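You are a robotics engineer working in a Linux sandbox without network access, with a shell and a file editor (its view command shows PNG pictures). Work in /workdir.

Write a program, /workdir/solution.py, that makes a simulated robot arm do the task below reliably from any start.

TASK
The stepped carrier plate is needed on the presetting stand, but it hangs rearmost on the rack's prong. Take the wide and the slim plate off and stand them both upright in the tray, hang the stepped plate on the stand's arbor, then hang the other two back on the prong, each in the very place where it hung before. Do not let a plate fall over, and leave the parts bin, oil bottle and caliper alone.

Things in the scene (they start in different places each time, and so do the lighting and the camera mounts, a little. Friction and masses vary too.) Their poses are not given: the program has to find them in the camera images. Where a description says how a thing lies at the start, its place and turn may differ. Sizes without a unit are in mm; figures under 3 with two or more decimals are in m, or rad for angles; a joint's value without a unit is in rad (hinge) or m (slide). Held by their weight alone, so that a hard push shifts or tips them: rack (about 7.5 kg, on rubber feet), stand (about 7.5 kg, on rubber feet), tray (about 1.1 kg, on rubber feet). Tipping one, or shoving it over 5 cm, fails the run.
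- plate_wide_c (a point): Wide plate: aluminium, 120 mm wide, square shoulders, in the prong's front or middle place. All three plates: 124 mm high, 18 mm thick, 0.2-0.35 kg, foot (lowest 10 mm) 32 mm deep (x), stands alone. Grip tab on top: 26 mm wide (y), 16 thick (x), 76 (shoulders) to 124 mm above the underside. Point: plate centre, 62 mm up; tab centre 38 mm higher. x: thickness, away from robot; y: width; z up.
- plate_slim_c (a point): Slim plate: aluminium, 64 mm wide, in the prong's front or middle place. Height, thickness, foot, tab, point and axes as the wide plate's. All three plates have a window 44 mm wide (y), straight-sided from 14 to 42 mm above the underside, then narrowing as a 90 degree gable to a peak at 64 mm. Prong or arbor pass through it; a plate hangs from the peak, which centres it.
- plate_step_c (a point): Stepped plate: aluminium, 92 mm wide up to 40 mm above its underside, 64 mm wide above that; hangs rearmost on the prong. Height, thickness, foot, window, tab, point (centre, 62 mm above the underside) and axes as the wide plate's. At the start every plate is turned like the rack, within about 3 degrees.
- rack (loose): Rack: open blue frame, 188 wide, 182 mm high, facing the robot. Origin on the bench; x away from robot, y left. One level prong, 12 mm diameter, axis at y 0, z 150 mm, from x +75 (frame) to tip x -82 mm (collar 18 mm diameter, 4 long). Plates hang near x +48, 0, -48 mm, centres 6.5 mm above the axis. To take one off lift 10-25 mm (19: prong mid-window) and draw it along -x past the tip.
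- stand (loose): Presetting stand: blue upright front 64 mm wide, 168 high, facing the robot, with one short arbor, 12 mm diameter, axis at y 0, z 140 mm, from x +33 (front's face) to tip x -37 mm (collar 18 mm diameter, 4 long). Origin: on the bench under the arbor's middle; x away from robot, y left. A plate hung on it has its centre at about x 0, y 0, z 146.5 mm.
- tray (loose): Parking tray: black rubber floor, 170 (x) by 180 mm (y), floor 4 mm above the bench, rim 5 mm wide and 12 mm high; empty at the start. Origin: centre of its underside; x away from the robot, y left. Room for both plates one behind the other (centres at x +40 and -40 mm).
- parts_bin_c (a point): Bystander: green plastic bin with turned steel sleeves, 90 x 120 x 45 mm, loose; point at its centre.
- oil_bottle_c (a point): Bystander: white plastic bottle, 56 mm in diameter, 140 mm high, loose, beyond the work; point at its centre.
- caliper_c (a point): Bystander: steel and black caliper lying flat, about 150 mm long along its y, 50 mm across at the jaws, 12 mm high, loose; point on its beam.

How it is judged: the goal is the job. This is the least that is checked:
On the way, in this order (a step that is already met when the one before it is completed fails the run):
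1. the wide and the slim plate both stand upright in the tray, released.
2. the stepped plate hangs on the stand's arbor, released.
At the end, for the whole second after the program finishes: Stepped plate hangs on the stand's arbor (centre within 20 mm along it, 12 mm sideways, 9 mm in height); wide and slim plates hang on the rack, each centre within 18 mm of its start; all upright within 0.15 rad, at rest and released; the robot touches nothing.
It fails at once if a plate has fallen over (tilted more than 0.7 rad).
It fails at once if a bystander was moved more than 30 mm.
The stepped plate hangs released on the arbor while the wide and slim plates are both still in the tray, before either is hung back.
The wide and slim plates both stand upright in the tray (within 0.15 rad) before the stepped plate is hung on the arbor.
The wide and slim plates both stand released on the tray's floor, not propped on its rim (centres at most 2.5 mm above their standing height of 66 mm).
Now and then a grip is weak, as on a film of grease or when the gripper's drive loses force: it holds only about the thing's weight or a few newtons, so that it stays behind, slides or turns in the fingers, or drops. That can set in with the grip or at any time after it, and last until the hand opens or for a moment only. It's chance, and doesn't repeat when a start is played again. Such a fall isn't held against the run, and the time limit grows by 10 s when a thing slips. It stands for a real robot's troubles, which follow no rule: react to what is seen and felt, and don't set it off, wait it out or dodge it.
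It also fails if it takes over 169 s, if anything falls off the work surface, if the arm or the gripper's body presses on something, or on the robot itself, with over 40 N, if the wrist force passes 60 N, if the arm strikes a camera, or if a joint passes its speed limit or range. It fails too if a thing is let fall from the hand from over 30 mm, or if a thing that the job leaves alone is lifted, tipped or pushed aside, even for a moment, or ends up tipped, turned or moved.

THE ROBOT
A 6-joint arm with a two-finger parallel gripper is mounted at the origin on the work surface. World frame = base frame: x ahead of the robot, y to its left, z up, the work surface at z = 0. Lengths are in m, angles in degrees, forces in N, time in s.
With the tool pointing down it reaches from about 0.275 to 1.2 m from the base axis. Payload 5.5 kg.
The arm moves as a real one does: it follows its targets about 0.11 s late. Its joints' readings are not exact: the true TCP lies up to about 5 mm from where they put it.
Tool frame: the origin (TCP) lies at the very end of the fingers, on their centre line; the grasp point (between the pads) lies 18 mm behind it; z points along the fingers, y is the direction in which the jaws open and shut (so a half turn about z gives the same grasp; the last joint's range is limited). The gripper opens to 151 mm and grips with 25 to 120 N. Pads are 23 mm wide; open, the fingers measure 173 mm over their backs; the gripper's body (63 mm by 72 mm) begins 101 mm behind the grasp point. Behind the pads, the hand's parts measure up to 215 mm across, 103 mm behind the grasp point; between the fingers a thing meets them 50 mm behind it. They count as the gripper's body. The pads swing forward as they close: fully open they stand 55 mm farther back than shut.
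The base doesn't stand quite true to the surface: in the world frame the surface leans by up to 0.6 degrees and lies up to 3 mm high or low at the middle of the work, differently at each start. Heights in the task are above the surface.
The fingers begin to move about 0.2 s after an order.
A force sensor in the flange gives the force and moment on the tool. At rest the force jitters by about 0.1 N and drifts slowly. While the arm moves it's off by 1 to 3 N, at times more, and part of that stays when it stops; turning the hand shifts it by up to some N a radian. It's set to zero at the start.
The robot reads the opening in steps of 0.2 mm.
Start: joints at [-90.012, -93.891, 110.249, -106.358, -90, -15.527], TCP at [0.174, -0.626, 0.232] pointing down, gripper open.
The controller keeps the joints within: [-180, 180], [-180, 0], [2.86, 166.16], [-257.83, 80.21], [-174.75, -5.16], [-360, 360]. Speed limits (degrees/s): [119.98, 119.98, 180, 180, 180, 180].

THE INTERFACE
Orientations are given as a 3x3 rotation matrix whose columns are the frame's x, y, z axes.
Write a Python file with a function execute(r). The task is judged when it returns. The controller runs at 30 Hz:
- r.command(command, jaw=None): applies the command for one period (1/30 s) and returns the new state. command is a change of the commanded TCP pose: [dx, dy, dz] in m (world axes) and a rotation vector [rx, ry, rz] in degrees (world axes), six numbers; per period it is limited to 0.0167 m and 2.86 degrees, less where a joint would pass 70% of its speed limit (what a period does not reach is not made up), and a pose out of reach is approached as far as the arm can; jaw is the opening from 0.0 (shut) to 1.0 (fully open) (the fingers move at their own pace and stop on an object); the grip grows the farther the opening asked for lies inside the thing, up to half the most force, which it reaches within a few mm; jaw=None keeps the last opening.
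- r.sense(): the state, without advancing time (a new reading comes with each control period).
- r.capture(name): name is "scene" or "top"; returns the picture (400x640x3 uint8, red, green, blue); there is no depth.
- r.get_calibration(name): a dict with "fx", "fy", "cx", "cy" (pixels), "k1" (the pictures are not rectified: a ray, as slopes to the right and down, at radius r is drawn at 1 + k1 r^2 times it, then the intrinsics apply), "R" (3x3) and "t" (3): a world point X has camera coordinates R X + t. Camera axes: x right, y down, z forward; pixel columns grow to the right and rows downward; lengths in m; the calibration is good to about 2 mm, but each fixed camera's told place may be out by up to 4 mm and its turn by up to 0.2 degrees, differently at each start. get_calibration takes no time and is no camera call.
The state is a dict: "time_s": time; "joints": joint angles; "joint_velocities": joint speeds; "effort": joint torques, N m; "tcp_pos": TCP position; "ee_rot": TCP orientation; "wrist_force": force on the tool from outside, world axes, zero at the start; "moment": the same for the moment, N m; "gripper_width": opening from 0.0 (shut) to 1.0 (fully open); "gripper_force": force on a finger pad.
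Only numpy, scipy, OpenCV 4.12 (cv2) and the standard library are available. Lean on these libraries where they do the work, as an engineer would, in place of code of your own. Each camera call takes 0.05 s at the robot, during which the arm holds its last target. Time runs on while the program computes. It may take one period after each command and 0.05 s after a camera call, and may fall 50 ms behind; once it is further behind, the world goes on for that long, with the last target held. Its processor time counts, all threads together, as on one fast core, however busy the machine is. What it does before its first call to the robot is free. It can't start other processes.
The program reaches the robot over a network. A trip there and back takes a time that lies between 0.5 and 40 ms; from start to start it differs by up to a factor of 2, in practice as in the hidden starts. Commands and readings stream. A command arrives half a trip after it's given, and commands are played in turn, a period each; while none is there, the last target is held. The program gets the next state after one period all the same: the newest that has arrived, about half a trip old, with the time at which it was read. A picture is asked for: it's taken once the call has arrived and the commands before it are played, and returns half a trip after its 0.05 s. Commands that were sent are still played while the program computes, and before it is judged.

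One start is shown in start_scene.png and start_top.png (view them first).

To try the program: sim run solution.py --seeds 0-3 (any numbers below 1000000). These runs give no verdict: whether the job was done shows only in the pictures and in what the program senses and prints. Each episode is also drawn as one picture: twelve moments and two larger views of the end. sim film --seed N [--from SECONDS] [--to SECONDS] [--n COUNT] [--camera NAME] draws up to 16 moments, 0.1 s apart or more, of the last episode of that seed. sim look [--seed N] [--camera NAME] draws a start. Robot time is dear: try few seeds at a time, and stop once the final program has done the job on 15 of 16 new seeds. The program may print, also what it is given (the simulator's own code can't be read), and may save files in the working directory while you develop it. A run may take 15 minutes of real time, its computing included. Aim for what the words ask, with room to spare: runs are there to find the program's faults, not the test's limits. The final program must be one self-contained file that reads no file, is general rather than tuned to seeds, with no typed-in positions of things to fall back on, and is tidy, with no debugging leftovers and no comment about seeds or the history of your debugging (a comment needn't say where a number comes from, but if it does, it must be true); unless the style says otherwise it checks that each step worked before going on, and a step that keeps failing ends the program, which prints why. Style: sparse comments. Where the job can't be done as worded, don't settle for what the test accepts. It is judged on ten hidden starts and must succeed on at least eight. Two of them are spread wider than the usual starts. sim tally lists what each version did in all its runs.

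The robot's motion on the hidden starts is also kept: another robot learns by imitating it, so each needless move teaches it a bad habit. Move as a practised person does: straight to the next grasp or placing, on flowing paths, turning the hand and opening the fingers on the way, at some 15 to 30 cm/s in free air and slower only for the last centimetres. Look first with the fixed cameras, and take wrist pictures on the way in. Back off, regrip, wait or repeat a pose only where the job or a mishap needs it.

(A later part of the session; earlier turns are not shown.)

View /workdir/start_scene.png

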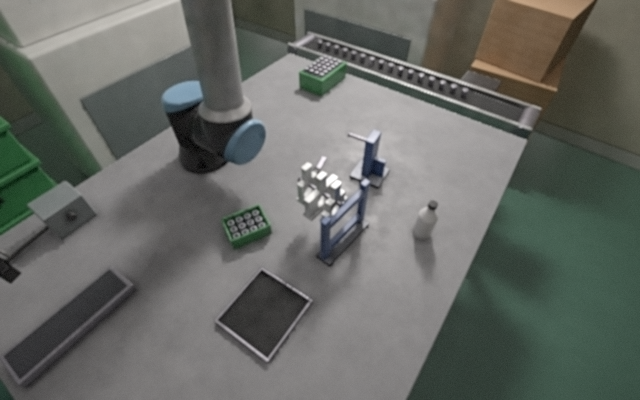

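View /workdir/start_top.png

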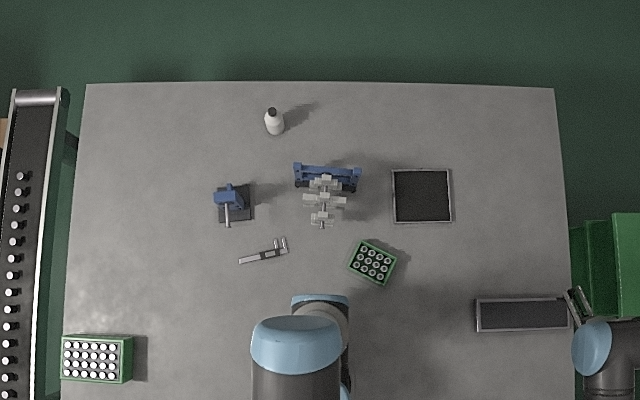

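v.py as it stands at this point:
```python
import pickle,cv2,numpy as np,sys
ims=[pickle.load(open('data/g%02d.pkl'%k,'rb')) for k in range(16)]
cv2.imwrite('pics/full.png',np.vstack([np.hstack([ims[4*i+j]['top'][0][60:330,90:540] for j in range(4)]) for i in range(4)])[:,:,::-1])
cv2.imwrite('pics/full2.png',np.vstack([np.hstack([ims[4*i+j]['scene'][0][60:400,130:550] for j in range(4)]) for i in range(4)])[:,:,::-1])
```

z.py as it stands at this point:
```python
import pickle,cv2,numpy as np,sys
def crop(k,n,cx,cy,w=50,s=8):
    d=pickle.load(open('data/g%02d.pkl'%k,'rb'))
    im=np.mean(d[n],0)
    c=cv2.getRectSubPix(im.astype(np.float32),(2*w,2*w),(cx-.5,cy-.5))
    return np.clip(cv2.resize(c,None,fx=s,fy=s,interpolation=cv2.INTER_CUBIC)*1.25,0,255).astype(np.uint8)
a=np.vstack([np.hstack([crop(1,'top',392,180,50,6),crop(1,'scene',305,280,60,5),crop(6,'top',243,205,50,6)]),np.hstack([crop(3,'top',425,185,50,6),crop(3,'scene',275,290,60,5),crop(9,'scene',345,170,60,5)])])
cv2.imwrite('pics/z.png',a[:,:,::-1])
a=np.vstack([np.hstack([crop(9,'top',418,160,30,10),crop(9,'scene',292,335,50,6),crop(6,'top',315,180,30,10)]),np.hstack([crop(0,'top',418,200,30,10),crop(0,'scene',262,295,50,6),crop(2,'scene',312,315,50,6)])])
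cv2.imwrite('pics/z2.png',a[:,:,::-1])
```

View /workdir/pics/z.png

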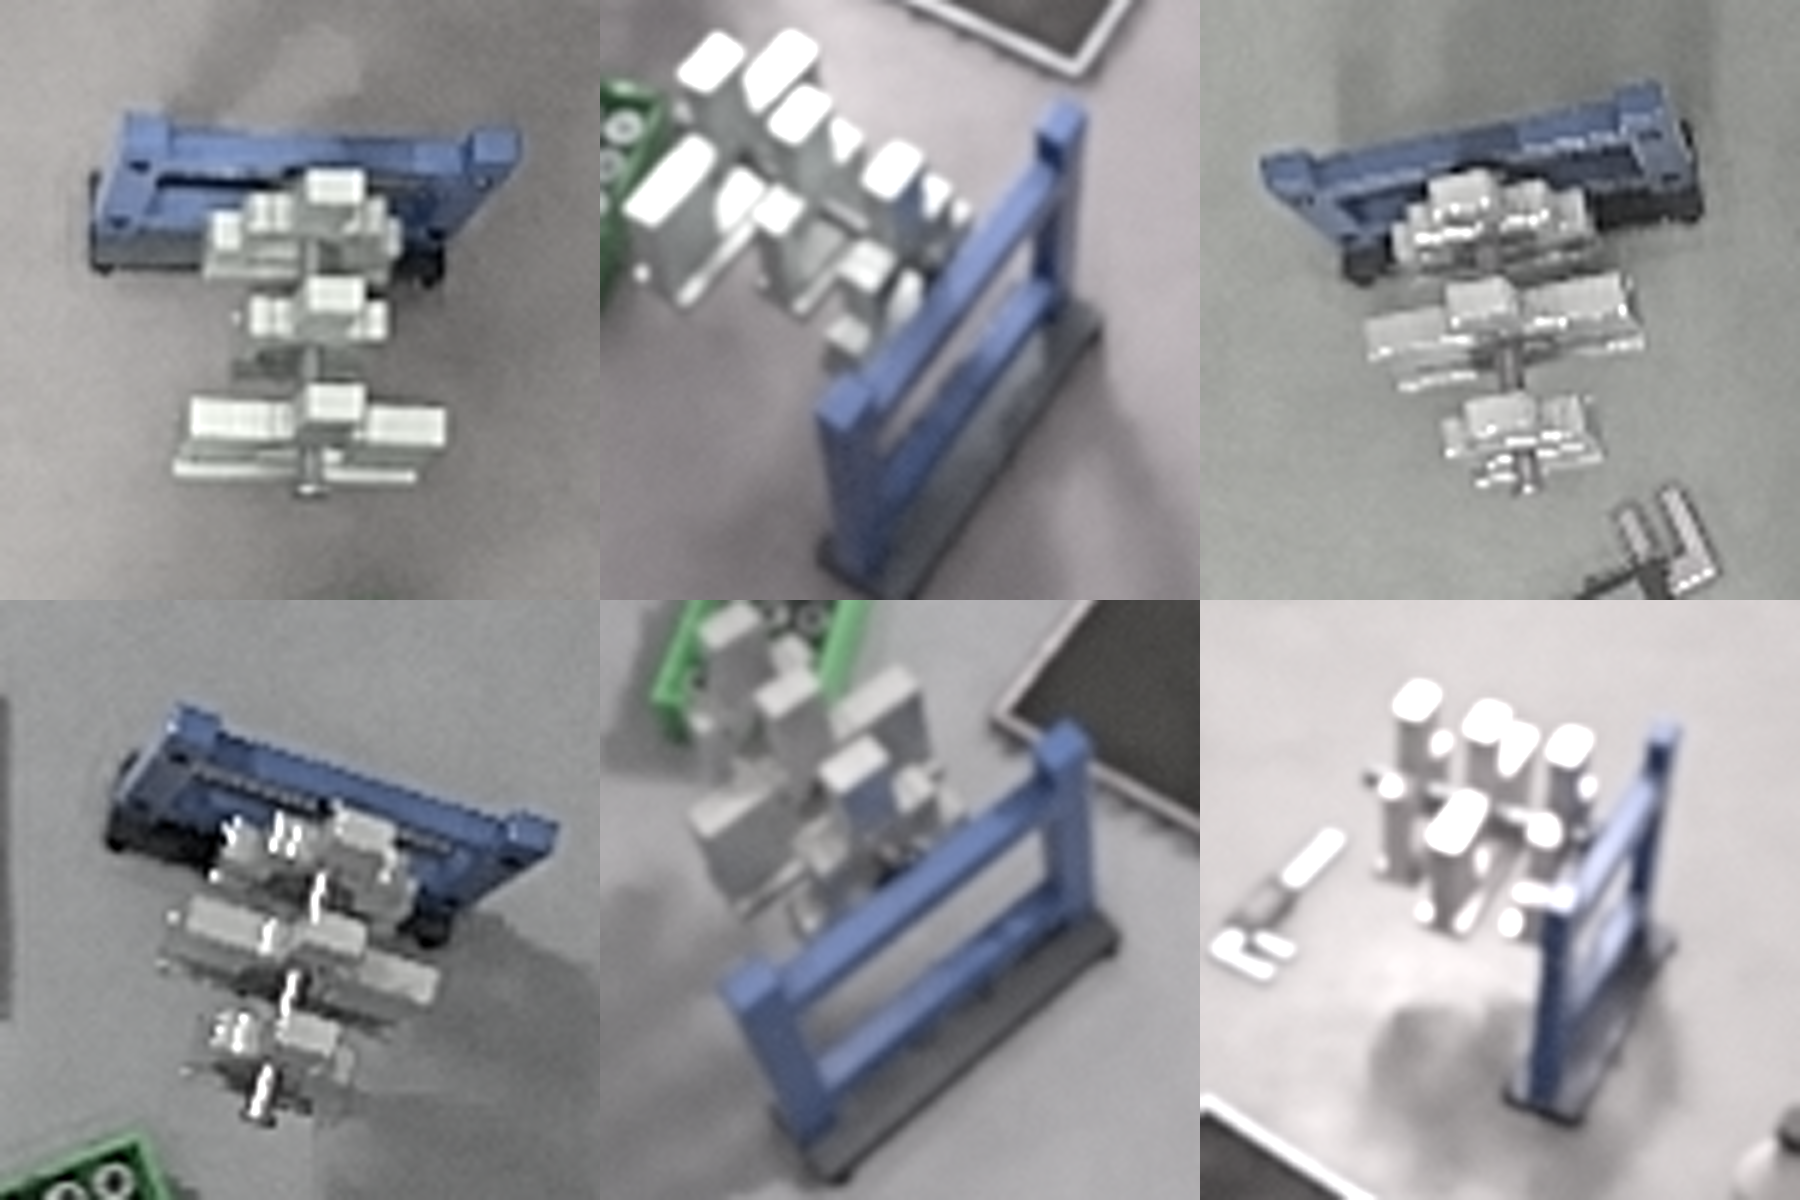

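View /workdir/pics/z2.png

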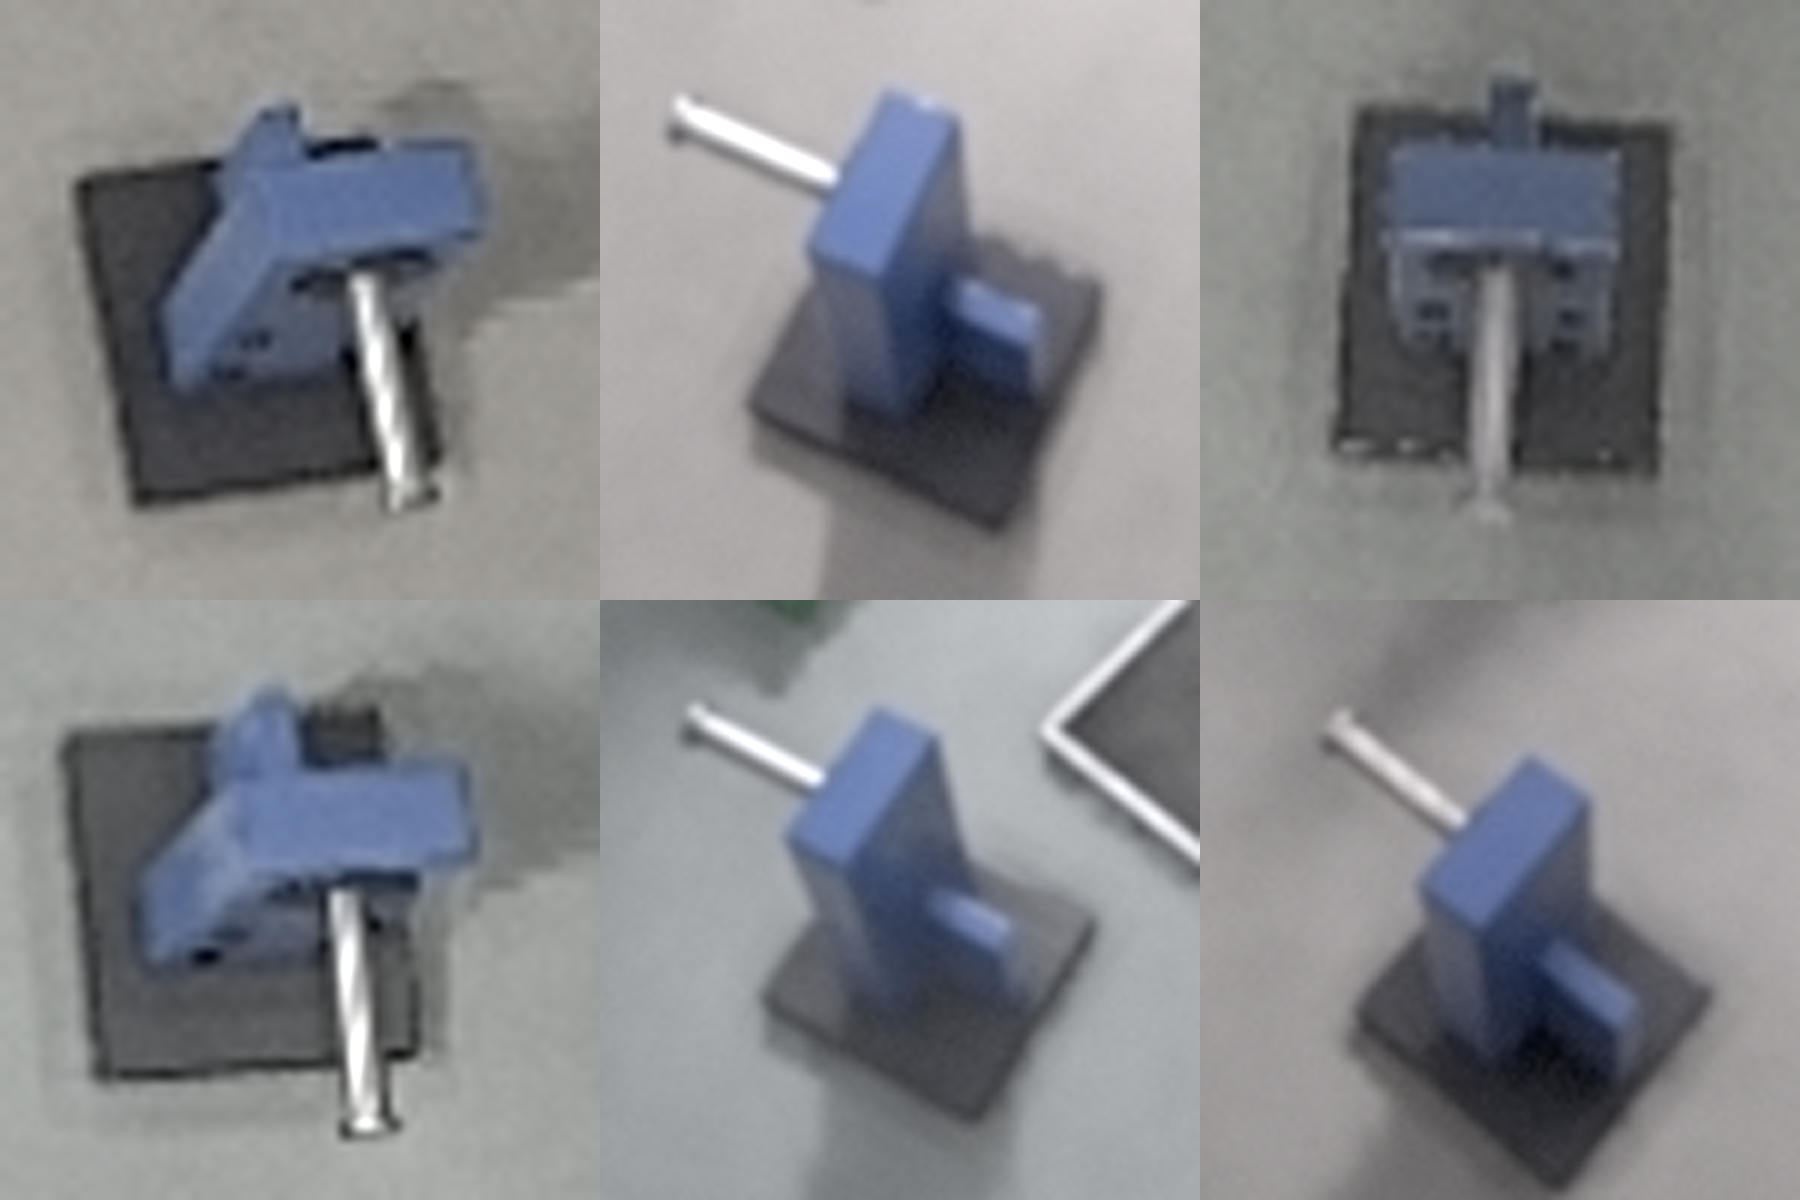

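```bash
cd /workdir; cat > vis.py <<'E'
import numpy as np, cv2, pickle
from scipy.ndimage import map_coordinates
from scipy.optimize import minimize, least_squares
def rz(a):
    c,s=np.cos(a),np.sin(a); return np.array([[c,-s,0],[s,c,0],[0,0,1.]])
class View:
    def __init__(s,cal,im):
        s.c=cal; s.R=np.array(cal['R']); s.t=np.array(cal['t']); s.eye=-s.R.T@s.t
        s.im=im=np.float32(im)
        g=cv2.GaussianBlur(np.sqrt(im+8),(0,0),0.6)
        s.grad=np.dstack([cv2.Sobel(g,cv2.CV_32F,1,0)/8,cv2.Sobel(g,cv2.CV_32F,0,1)/8])
        b=cv2.GaussianBlur(im,(0,0),0.8)
        s.blue=np.clip(((b[...,2]-np.maximum(b[...,0],b[...,1]))/(b[...,2]+20)-0.07)/0.1,0,1)
        s.grey=b.mean(2)
    def project(s,X):
        q=X@s.R.T+s.t; p=q[...,:2]/q[...,2:]
        p=p*(1+s.c['k1']*(p*p).sum(-1,keepdims=True))
        return p*[s.c['fx'],s.c['fy']]+[s.c['cx'],s.c['cy']]
    def back(s,uv,z):
        d=(np.asarray(uv,float)-[s.c['cx'],s.c['cy']])/[s.c['fx'],s.c['fy']]; p=d
        for _ in range(8): p=d/(1+s.c['k1']*(p*p).sum(-1,keepdims=True))
        ray=np.concatenate([p,np.ones_like(p[...,:1])],-1)@s.R
        return s.eye+ray*(z-s.eye[2])/ray[...,2:]
def load(k):
    d=pickle.load(open('data/g%02d.pkl'%k,'rb'))
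    return [View(d['cal_'+n],np.mean(d[n][:2],0)) for n in ('top','scene')]
def B(*b): return np.array(b,float).reshape(-1,3,2)/1000
def inside(P,boxes):
    return ((P[:,None]>boxes[:,:,0])&(P[:,None]<boxes[:,:,1])).all(2).any(1)
def edges(boxes,step=.004,own=None):
    P,D=[],[]
    for b in (boxes if own is None else own):
        for a in range(3):
            u,v=(a+1)%3,(a+2)%3
            n=int((b[a,1]-b[a,0])/step)
            if n<2: continue
            for i in (0,1):
                for j in (0,1):
                    p=np.empty((n,3)); p[:,a]=b[a,0]+(np.arange(n)+.5)/n*(b[a,1]-b[a,0]); p[:,u]=b[u,i]; p[:,v]=b[v,j]
                    P.append(p); D.append(np.full(n,a))
    P=np.vstack(P); A=np.concatenate(D); I=np.eye(3)
    cnt=sum(inside(P+3e-4*(i*I[(A+1)%3]+j*I[(A+2)%3]),boxes).astype(int) for i in (-1,1) for j in (-1,1))
    k=cnt%2==1
    return P[k],I[A[k]]
def visible(P,eye,boxes):
    d=eye-P; d/=np.linalg.norm(d,axis=1,keepdims=True)
    t=(boxes[None]-P[:,None,:,None])/d[:,None,:,None]
    lo=np.minimum(t[...,0],t[...,1]).max(2); hi=np.maximum(t[...,0],t[...,1]).min(2)
    return ~(hi>np.maximum(lo,0)+1e-3).any(1)
def plate(w,w2=None):
    w2=w2 or w
    return B(-16,16,-w/2,w/2,0,10, -9,9,-w/2,w/2,10,14, -9,9,-w/2,-22,14,40, -9,9,22,w/2,14,40, -9,9,-w2/2,-22,40,53,-9,9,22,w2/2,40,53, -9,9,-w2/2,w2/2,53,76, -8,8,-13,13,76,124)
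def shift(b,d): return b+np.array(d)[None,:,None]
def draw(v,boxes,pose,w=55,s=6,ctr=(0,0,.1),col=(255,0,0)):
    R=rz(pose[3]); o=np.array(pose[:3])
    P,D=edges(boxes,.002); k=visible(P,(v.eye-o)@R,boxes); uv=v.project(P[k]@R.T+o)
    c=np.round(v.project(R@ctr+o))
    im=cv2.getRectSubPix(v.im,(2*w+1,2*w+1),tuple(c))
    im=np.clip(cv2.resize(im,(600,600),interpolation=cv2.INTER_CUBIC)*1.3,0,255).astype(np.uint8); s=600/(2*w+1)
    for p in (uv-c+w+.5)*s-.5: cv2.circle(im,tuple(int(round(x)) for x in p),1,col,-1)
    return im
def sample(img,uv):
    sh=uv.shape[:-1]; uv=np.float32(uv).reshape(-1,sh[-1],2)
    return cv2.remap(img,uv,None,cv2.INTER_LINEAR).reshape(sh+img.shape[2:])
def fill(boxes,step):
    return np.vstack([np.stack(np.meshgrid(*[lo+(np.arange(n)+.5)/n*(hi-lo) for (lo,hi) in b for n in [max(1,round((hi-lo)/step))]]),-1).reshape(-1,3) for b in boxes])
E
cat > t1.py <<'E'
from vis import *
import time
RB=B(75,99,-94,-70,12,182, 75,99,70,94,12,182, 77,97,-70,70,138,162, 77,97,-70,70,50,74)
SB=B(33,61,-32,32,12,168, 61,101,-6,6,12,70)
out=[];poses={}
for k in range(16):
    vs=load(k); t=time.time()
    res=[]
    for bl,cx in ((RB,.087),(SB,.047)):
        P=fill(bl,.02)-[cx,0,0]
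        yy,xx=np.nonzero(vs[0].blue>.5); c=vs[0].back(np.c_[xx,yy],.14)[:,:2]
        c=np.unique(np.round(c/.008),axis=0)*.008; c=c[(c[:,0]>.35)&(abs(c[:,1])<.7)]
        if res: c=c[np.linalg.norm(c-res[0][1],axis=1)>.11]
        best=(-1,)
        for a in np.radians(np.arange(-40,41,4)):
            X=(P@rz(a).T)[None]+np.c_[c,0*c[:,0]][:,None]
            sc=sum(sample(v.blue,v.project(X)).mean(1) for v in vs)
            i=sc.argmax()
            if sc[i]>best[0]: best=(sc[i],c[i],a,np.r_[c[i],0]-rz(a)@[cx,0,0])
        res.append(best)
    poses[k]=[np.r_[b[3],b[2]] for b in res]
    print(k,[(round(float(b[0]),2),b[3][:2].round(3),round(np.degrees(b[2]))) for b in res],round(time.time()-t,2))
pickle.dump(poses,open('coarse.pk','wb'))
RA=np.vstack([RB,B(62,118,-100,100,0,12)]);SA=np.vstack([SB,B(-10,105,-50,50,0,12,-37,33,-6,6,134,146)])
rows=[]
for k in (1,3,9):
    vs=load(k); rows.append(np.hstack([draw(v,RA,poses[k][0],50,ctr=(.08,0,.1)) for v in vs]+[draw(v,SA,poses[k][1],40,ctr=(.04,0,.09)) for v in vs]))
cv2.imwrite('pics/z.png',np.vstack(rows)[:,:,::-1])
cv2.imwrite('pics/z2.png',np.vstack([np.hstack([v.blue*255 for v in load(k)]) for k in (4,6,14)]))
E
python3 t1.py
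```

View /workdir/pics/z.png

View /workdir/pics/z2.png

```text
0 [(1.51, array([0.539, 0.386]), -12), (1.88, array([ 0.491, -0.317]), 16)] 0.04
1 [(1.82, array([ 0.553, -0.21 ]), -4), (1.84, array([0.649, 0.315]), -4)] 0.05
2 [(1.76, array([ 0.526, -0.002]), -20), (1.76, array([ 0.649, -0.311]), 8)] 0.04
3 [(1.79, array([ 0.516, -0.288]), -16), (1.88, array([0.537, 0.279]), -8)] 0.04
4 [(1.75, array([0.526, 0.098]), 20), (1.68, array([ 0.546, -0.21 ]), 12)] 0.04
5 [(1.76, array([0.54 , 0.304]), -16), (1.92, array([ 0.673, -0.025]), -8)] 0.05
6 [(1.39, array([0.491, 0.198]), 12), (1.32, array([0.569, 0.003]), -4)] 0.03
7 [(1.64, array([0.643, 0.178]), -12), (1.93, array([ 0.57 , -0.186]), 12)] 0.04
8 [(1.73, array([ 0.553, -0.034]), -4), (1.89, array([0.553, 0.303]), -8)] 0.04
9 [(1.38, array([0.497, 0.202]), 4), (1.84, array([ 0.619, -0.333]), 16)] 0.05
10 [(1.81, array([0.553, 0.286]), -4), (1.9, array([ 0.549, -0.283]), 24)] 0.04
11 [(1.81, array([0.643, 0.05 ]), -12), (1.6, array([0.482, 0.21 ]), -12)] 0.04
12 [(1.63, array([0.595, 0.302]), 12), (1.58, array([ 0.521, -0.365]), -4)] 0.04
13 [(1.22, array([0.5  , 0.312]), 16), (1.59, array([ 0.657, -0.181]), -4)] 0.03
14 [(1.64, array([ 0.526, -0.254]), 20), (1.93, array([0.465, 0.363]), -4)] 0.04
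15 [(1.19, array([ 0.546, -0.092]), -8), (1.63, array([0.473, 0.355]), -4)] 0.02
[ WARN:0@2.433] global loadsave.cpp:1063 imwrite_ Unsupported depth image for selected encoder is fallbacked to CV_8U.
```

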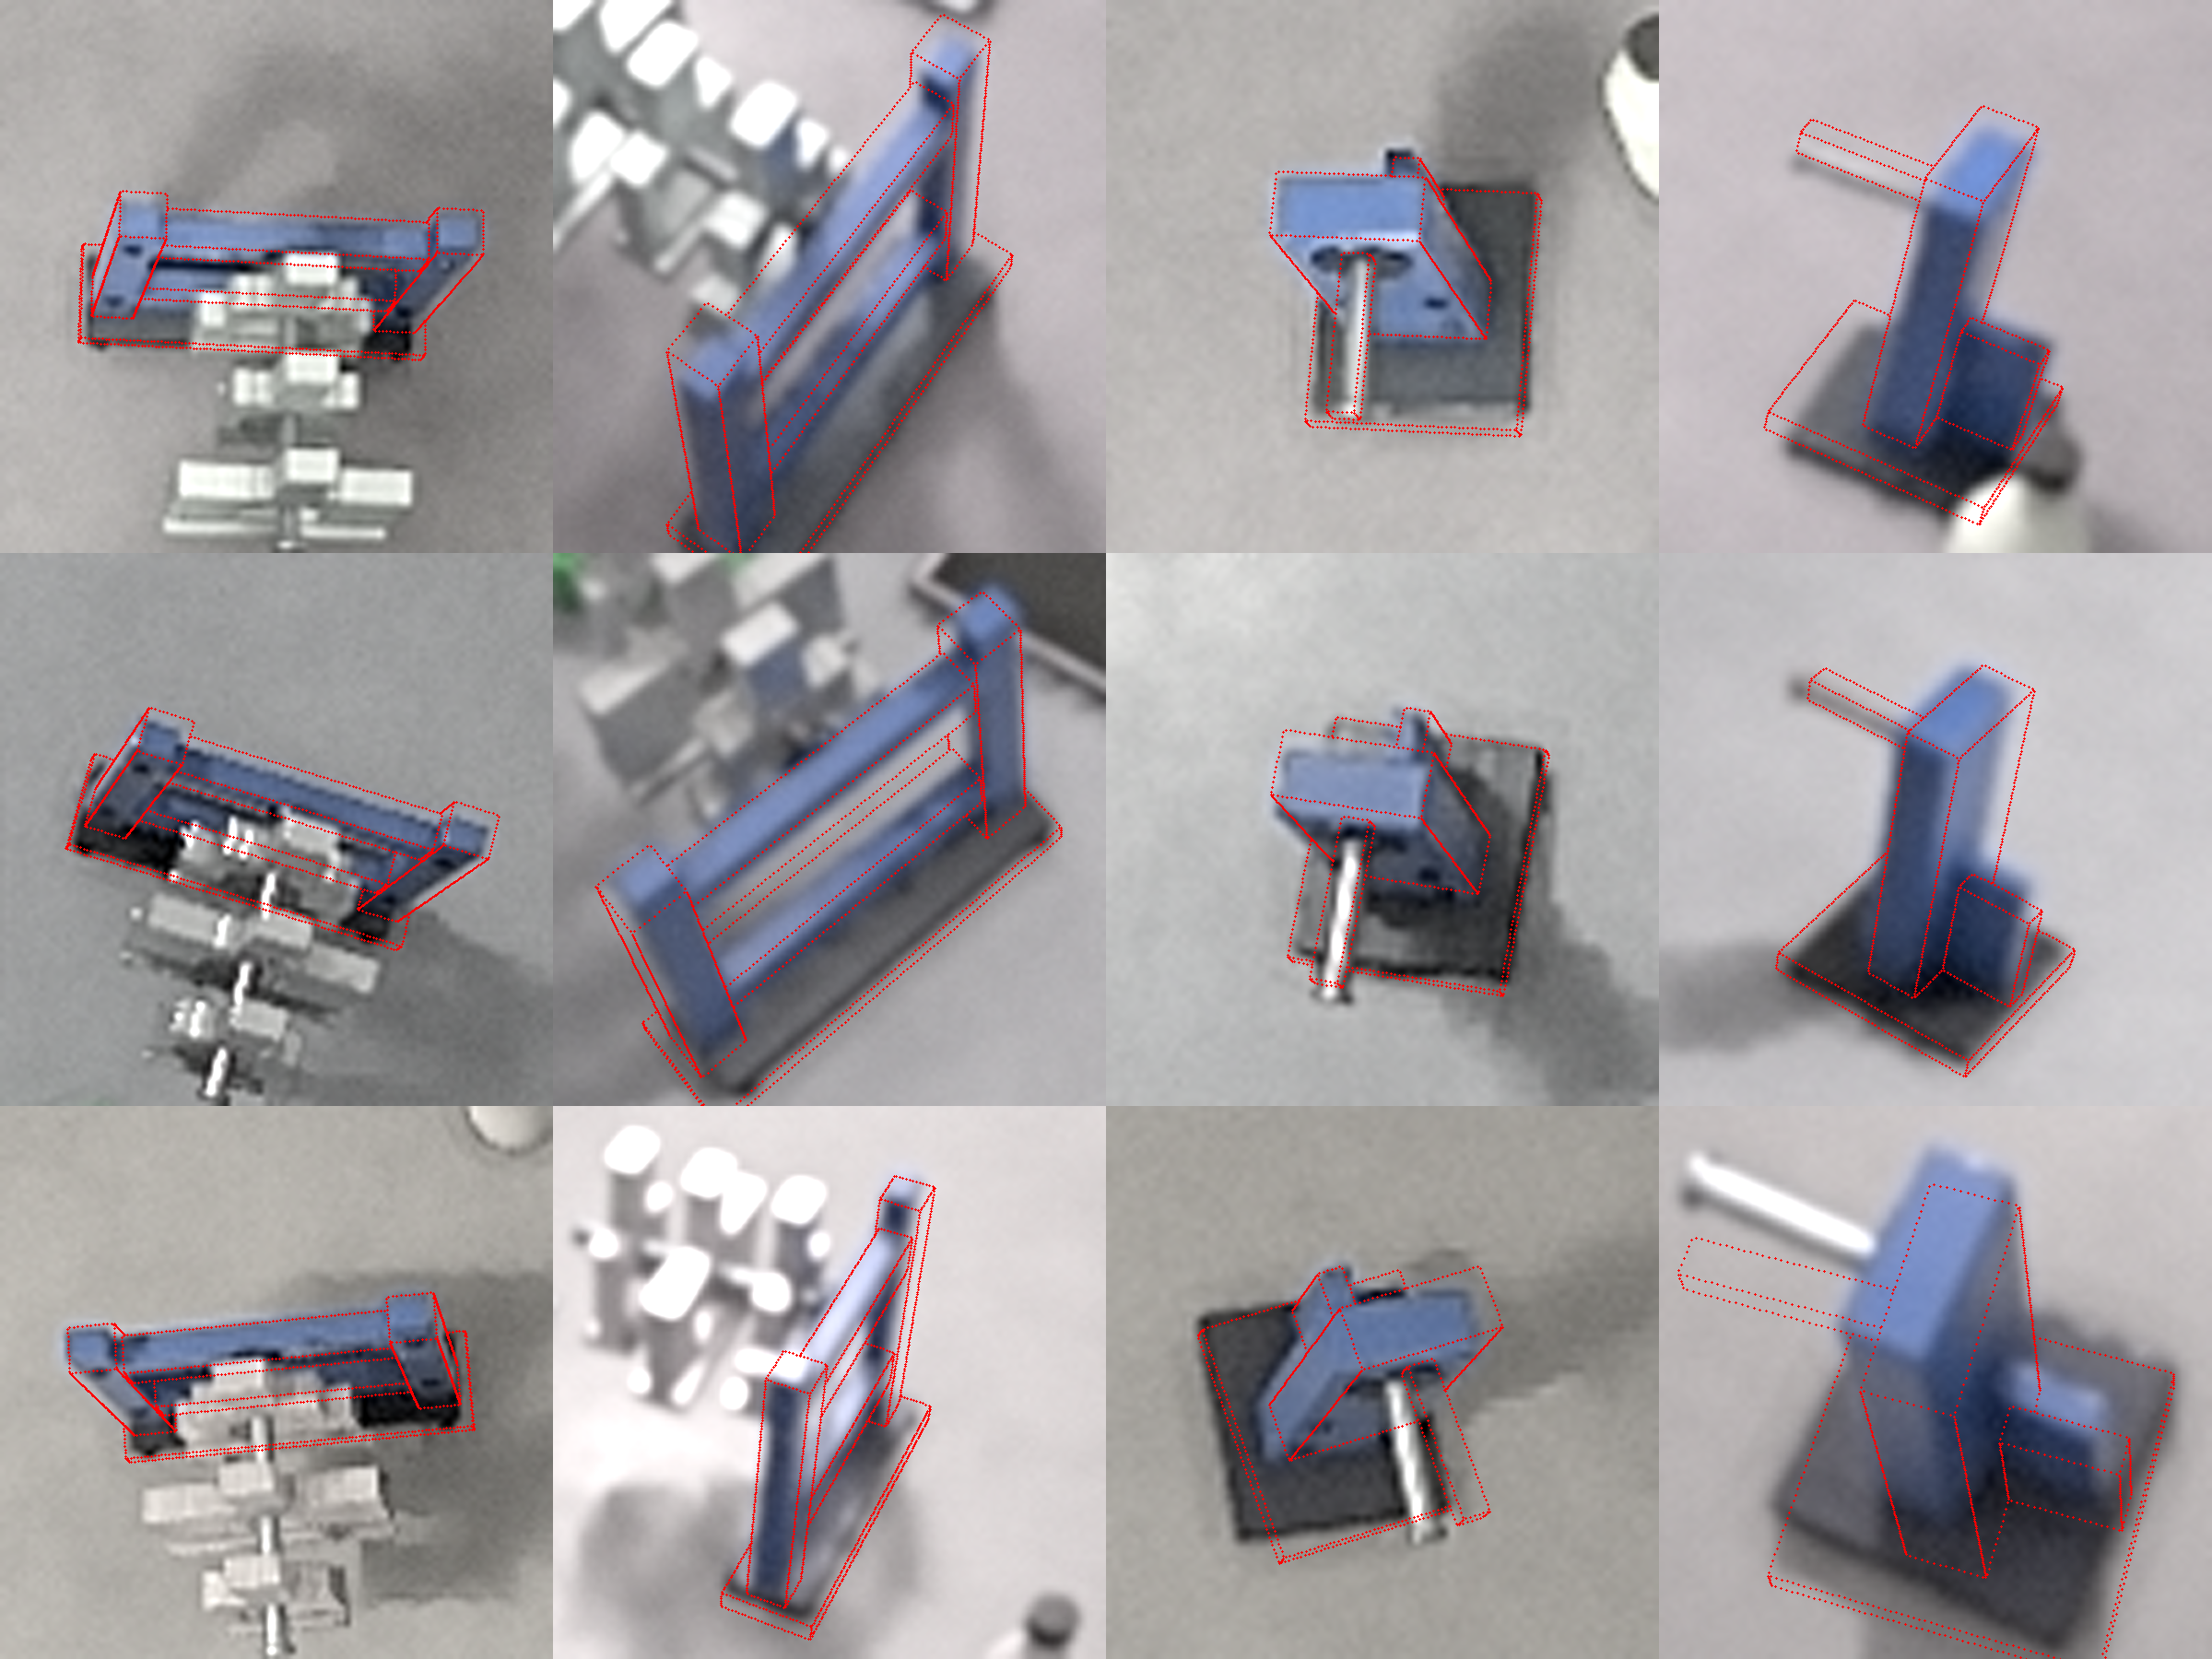

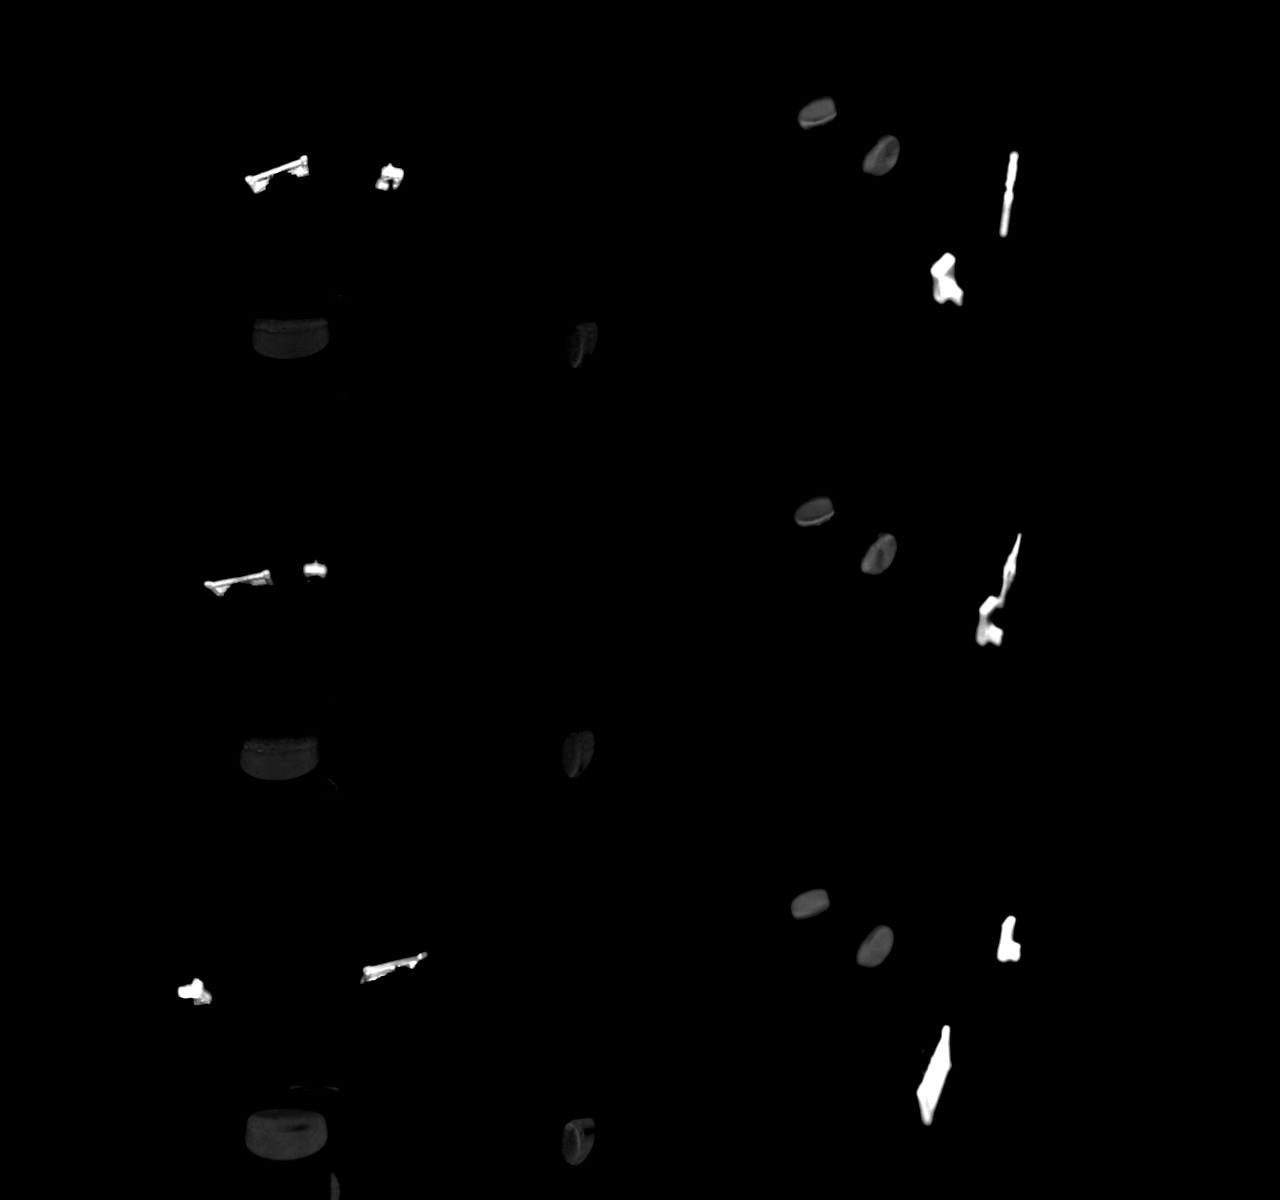

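```bash
cd /workdir; cat >> vis.py <<'E'
class Outline:
    def __init__(s,v,boxes,pose,pivot,own=None,extra=None):
        s.v=v; s.pivot=np.array(pivot,float)
        R=rz(pose[3]); o=np.array(pose[:3])
        P,D=edges(boxes,own=own); k=visible(P,(v.eye-o)@R,boxes if extra is None else np.vstack([boxes,extra]))
        s.P,D=P[k],D[k]
        X=s.P@R.T+o; t=v.project(X+.001*D@R.T)-v.project(X)
        s.n=np.c_[-t[:,1],t[:,0]]; s.w=np.linalg.norm(s.n,axis=1); s.n/=s.w[:,None]
    def score(s,poses):
        poses=np.atleast_2d(poses); c,si=np.cos(poses[:,3:4]),np.sin(poses[:,3:4]); P=s.P
        X=np.stack([c*P[:,0]-si*P[:,1],si*P[:,0]+c*P[:,1],0*c+P[:,2]],-1)+poses[:,None,:3]
        uv=s.v.project(X)
        gx,gy=sample(s.v.gx,uv),sample(s.v.gy,uv)
        g=((gx*s.n[:,:1]+gy*s.n[:,1:])**2).mean(-1)
        return np.sqrt(np.sqrt(g+.002))@s.w
    def search(s,pose,spans):
        pose=np.array(pose,float)
        for d,a,n in spans:
            g=np.linspace(-1,1,n); G=np.stack(np.meshgrid(g*d,g*d,[0],g*a),-1).reshape(-1,4)
            C=pose+G; p=s.pivot
            C[:,0]+=p[0]*(np.cos(pose[3])-np.cos(C[:,3])); C[:,1]+=p[0]*(np.sin(pose[3])-np.sin(C[:,3]))
            sc=s.score(C); pose=C[sc.argmax()]
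        return pose,sc.max()/s.w.sum()
E
sed -i 's|        s.grad=.*|        s.gx,s.gy=cv2.Sobel(g,cv2.CV_32F,1,0,ksize=1)/2,cv2.Sobel(g,cv2.CV_32F,0,1,ksize=1)/2|' vis.py
cat > t2.py <<'E'
from vis import *
import time
poses=pickle.load(open('coarse.pk','rb'))
def rack(d):
    return B(d['px0'],d['px1'],-94,-d['py'],d['bz'],182, d['px0'],d['px1'],d['py'],94,d['bz'],182, d['ux0'],d['ux1'],-d['py'],d['py'],d['uz0'],d['uz1'], d['ux0'],d['ux1'],-d['py'],d['py'],d['lz0'],d['lz1'], d['bx0'],d['bx1'],-d['by'],d['by'],d['b0'],d['bz'])
def stand(d):
    return B(33,d['x1'],-32,32,d['bz'],168, d['x1'],d['rx'],-d['ry'],d['ry'],d['bz'],d['rz'], d['bx0'],d['bx1'],-d['by'],d['by'],d['b0'],d['bz'], -37,33,-5,5,136,144)
dr=dict(px0=75,px1=95,py=74,bz=12,ux0=76,ux1=94,uz0=140,uz1=160,lz0=45,lz1=65,bx0=62,bx1=114,by=96,b0=2)
ds=dict(x1=59,rx=101,ry=6,rz=70,bz=12,bx0=-4,bx1=105,by=47,b0=2)
PL=np.vstack([shift(plate(92,64),(.048,0,.0945)),shift(plate(92),(0,0,.0945)),shift(plate(92),(-.048,0,.0945))])
V=[load(k) for k in range(16)]
for idx,(f,d,piv,ex) in enumerate(((rack,dr,(.085,0),PL),(stand,ds,(.04,0),None))):
    ps={(k,j):poses[k][idx] for k in range(16) for j in (0,1)}
    for it in range(4):
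        m=f(d)
        for (k,j),p in ps.items():
            p0=p if it or j==0 else ps[k,0]
            ps[k,j],sc=Outline(V[k][j],m,p0,piv,extra=ex).search(p0,([(.012,.17 if j==0 else .03,13)] if it==0 else [])+[(.002,.025,5),(.0007,.008,5),(.0003,.003,3)])
        for key in d:
            vals=d[key]+np.array([-8,-5,-3,-2,-1,0,1,2,3,5,8]) ; S=[]
            for x in vals:
                m=f({**d,key:x}); P,D=edges(m); tot=w=0
                for (k,j),p in ps.items():
                    o=Outline(V[k][j],m,p,piv,extra=ex); tot+=o.score(p)[0]; w+=o.w.sum()
                S.append(tot-.45*w)
            if key!='b0': d[key]=int(vals[np.argmax(S)])
        print(d,flush=True)
    for k in range(16): print(k,(ps[k,0]*[1000,1000,0,57.3]).round(1),((ps[k,1]-ps[k,0])*[1000,1000,0,57.3]).round(1))
    pickle.dump((ps,f(d)),open('fit%d.pk'%idx,'wb'))
A=[pickle.load(open('fit%d.pk'%i,'rb')) for i in (0,1)]
rows=[]
for k in (1,3,9):
    vs=V[k]; rows.append(np.hstack([draw(v,A[0][1],A[0][0][k,j],50,ctr=(.08,0,.1)) for j,v in enumerate(vs)]+[draw(v,A[1][1],A[1][0][k,j],40,ctr=(.04,0,.09)) for j,v in enumerate(vs)]))
cv2.imwrite('pics/z.png',np.vstack(rows)[:,:,::-1])
E
time python3 t2.py
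```

View /workdir/pics/z.png

```text
{'px0': 77, 'px1': 93, 'py': 74, 'bz': 10, 'ux0': 78, 'ux1': 94, 'uz0': 148, 'uz1': 160, 'lz0': 45, 'lz1': 57, 'bx0': 62, 'bx1': 114, 'by': 96, 'b0': 2}
{'px0': 77, 'px1': 93, 'py': 74, 'bz': 5, 'ux0': 78, 'ux1': 94, 'uz0': 150, 'uz1': 160, 'lz0': 53, 'lz1': 56, 'bx0': 62, 'bx1': 114, 'by': 96, 'b0': 2}
{'px0': 77, 'px1': 93, 'py': 74, 'bz': 5, 'ux0': 78, 'ux1': 94, 'uz0': 150, 'uz1': 160, 'lz0': 48, 'lz1': 56, 'bx0': 62, 'bx1': 114, 'by': 96, 'b0': 2}
{'px0': 77, 'px1': 93, 'py': 74, 'bz': 5, 'ux0': 78, 'ux1': 94, 'uz0': 150, 'uz1': 159, 'lz0': 53, 'lz1': 54, 'bx0': 62, 'bx1': 114, 'by': 96, 'b0': 2}
0 [549.2 396.1   0.  -13.9] [-5.3  4.   0.   1.1]
1 [ 553.3 -212.3    0.    -1.5] [ 5.4 -6.2  0.  -1.6]
2 [527.4   2.5   0.  -18.8] [-3.   0.3  0.  -0.7]
3 [ 516.5 -284.5    0.   -16.1] [1.3 1.6 0.  0.1]
4 [520.6  97.    0.   21.4] [0.5 6.5 0.  0.3]
5 [542.2 305.6   0.  -16.4] [ 0.5 -2.   0.   1.2]
6 [492.3 201.3   0.    9.9] [3.  1.2 0.  2.4]
7 [643.2 182.4   0.  -12.7] [0.3 1.5 0.  1.1]
8 [548.1 -34.4   0.   -2.5] [ 8.3 -0.5  0.  -0.1]
9 [500.5 205.3   0.    3.3] [-4.9 -1.3  0.   1.2]
10 [553.7 284.1   0.   -5.4] [2.1 1.8 0.  2.4]
11 [645.3  49.    0.  -11.3] [ 3.4 -2.6  0.  -0.1]
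12 [598.5 304.5   0.   12.8] [ 1.6 -7.9  0.   0.9]
13 [504.9 318.3   0.   13. ] [-4.5 -1.9  0.  -0.3]
14 [ 523.5 -240.8    0.    16. ] [ 0.6 -0.7  0.   0. ]
15 [543.6 -99.2   0.   -6.6] [ 2.5 -4.9  0.   0.2]
{'x1': 59, 'rx': 100, 'ry': 1, 'rz': 78, 'bz': 10, 'bx0': -4, 'bx1': 108, 'by': 50, 'b0': 2}
{'x1': 59, 'rx': 99, 'ry': 4, 'rz': 86, 'bz': 10, 'bx0': -4, 'bx1': 109, 'by': 50, 'b0': 2}
{'x1': 59, 'rx': 99, 'ry': 6, 'rz': 86, 'bz': 10, 'bx0': -3, 'bx1': 109, 'by': 51, 'b0': 2}
{'x1': 59, 'rx': 100, 'ry': 6, 'rz': 86, 'bz': 10, 'bx0': -3, 'bx1': 109, 'by': 52, 'b0': 2}
0 [ 488.4 -302.6    0.     4.6] [-7.1  0.5  0.  -1.1]
1 [650.  312.6   0.   -1.7] [  4.  -13.3   0.    0.9]
2 [ 647.1 -293.1    0.    -7.9] [-5.3  2.1  0.  -0.2]
3 [532.1 277.2   0.   -6.9] [-0.7 -5.9  0.   3.5]
4 [ 549.  -196.3    0.    -6. ] [0.6 4.  0.  0.5]
5 [673.2 -19.9   0.   -8.3] [ 2.2 -2.4  0.   0.6]
6 [558.7   1.9   0.   -2.7] [1.3 4.1 0.  0.5]
7 [ 561.  -178.1    0.     6.2] [-0.8  2.3  0.  -1.3]
8 [552. 293.   0.  -2.] [ 5.7 -7.3  0.  -0. ]
9 [ 612.9 -317.     0.     6.9] [-6.8  3.6  0.  -1.3]
10 [ 542.1 -263.     0.     6. ] [ 3.7  3.6  0.  -0.9]
11 [477.  202.2   0.   -6.2] [ 4.5 -8.7  0.   2.1]
12 [ 510.5 -356.8    0.    -5.3] [ 1.5  0.6  0.  -1.4]
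13 [ 657.1 -171.7    0.    -9.2] [-3.4  1.2  0.  -1.4]
14 [464.  354.7   0.    3.5] [ 1.8 -1.9  0.   1.7]
15 [464.7 347.    0.   -2.6] [ 2.7 -4.   0.   2. ]

real	3m49.119s
user	4m6.299s
sys	0m2.134s
```

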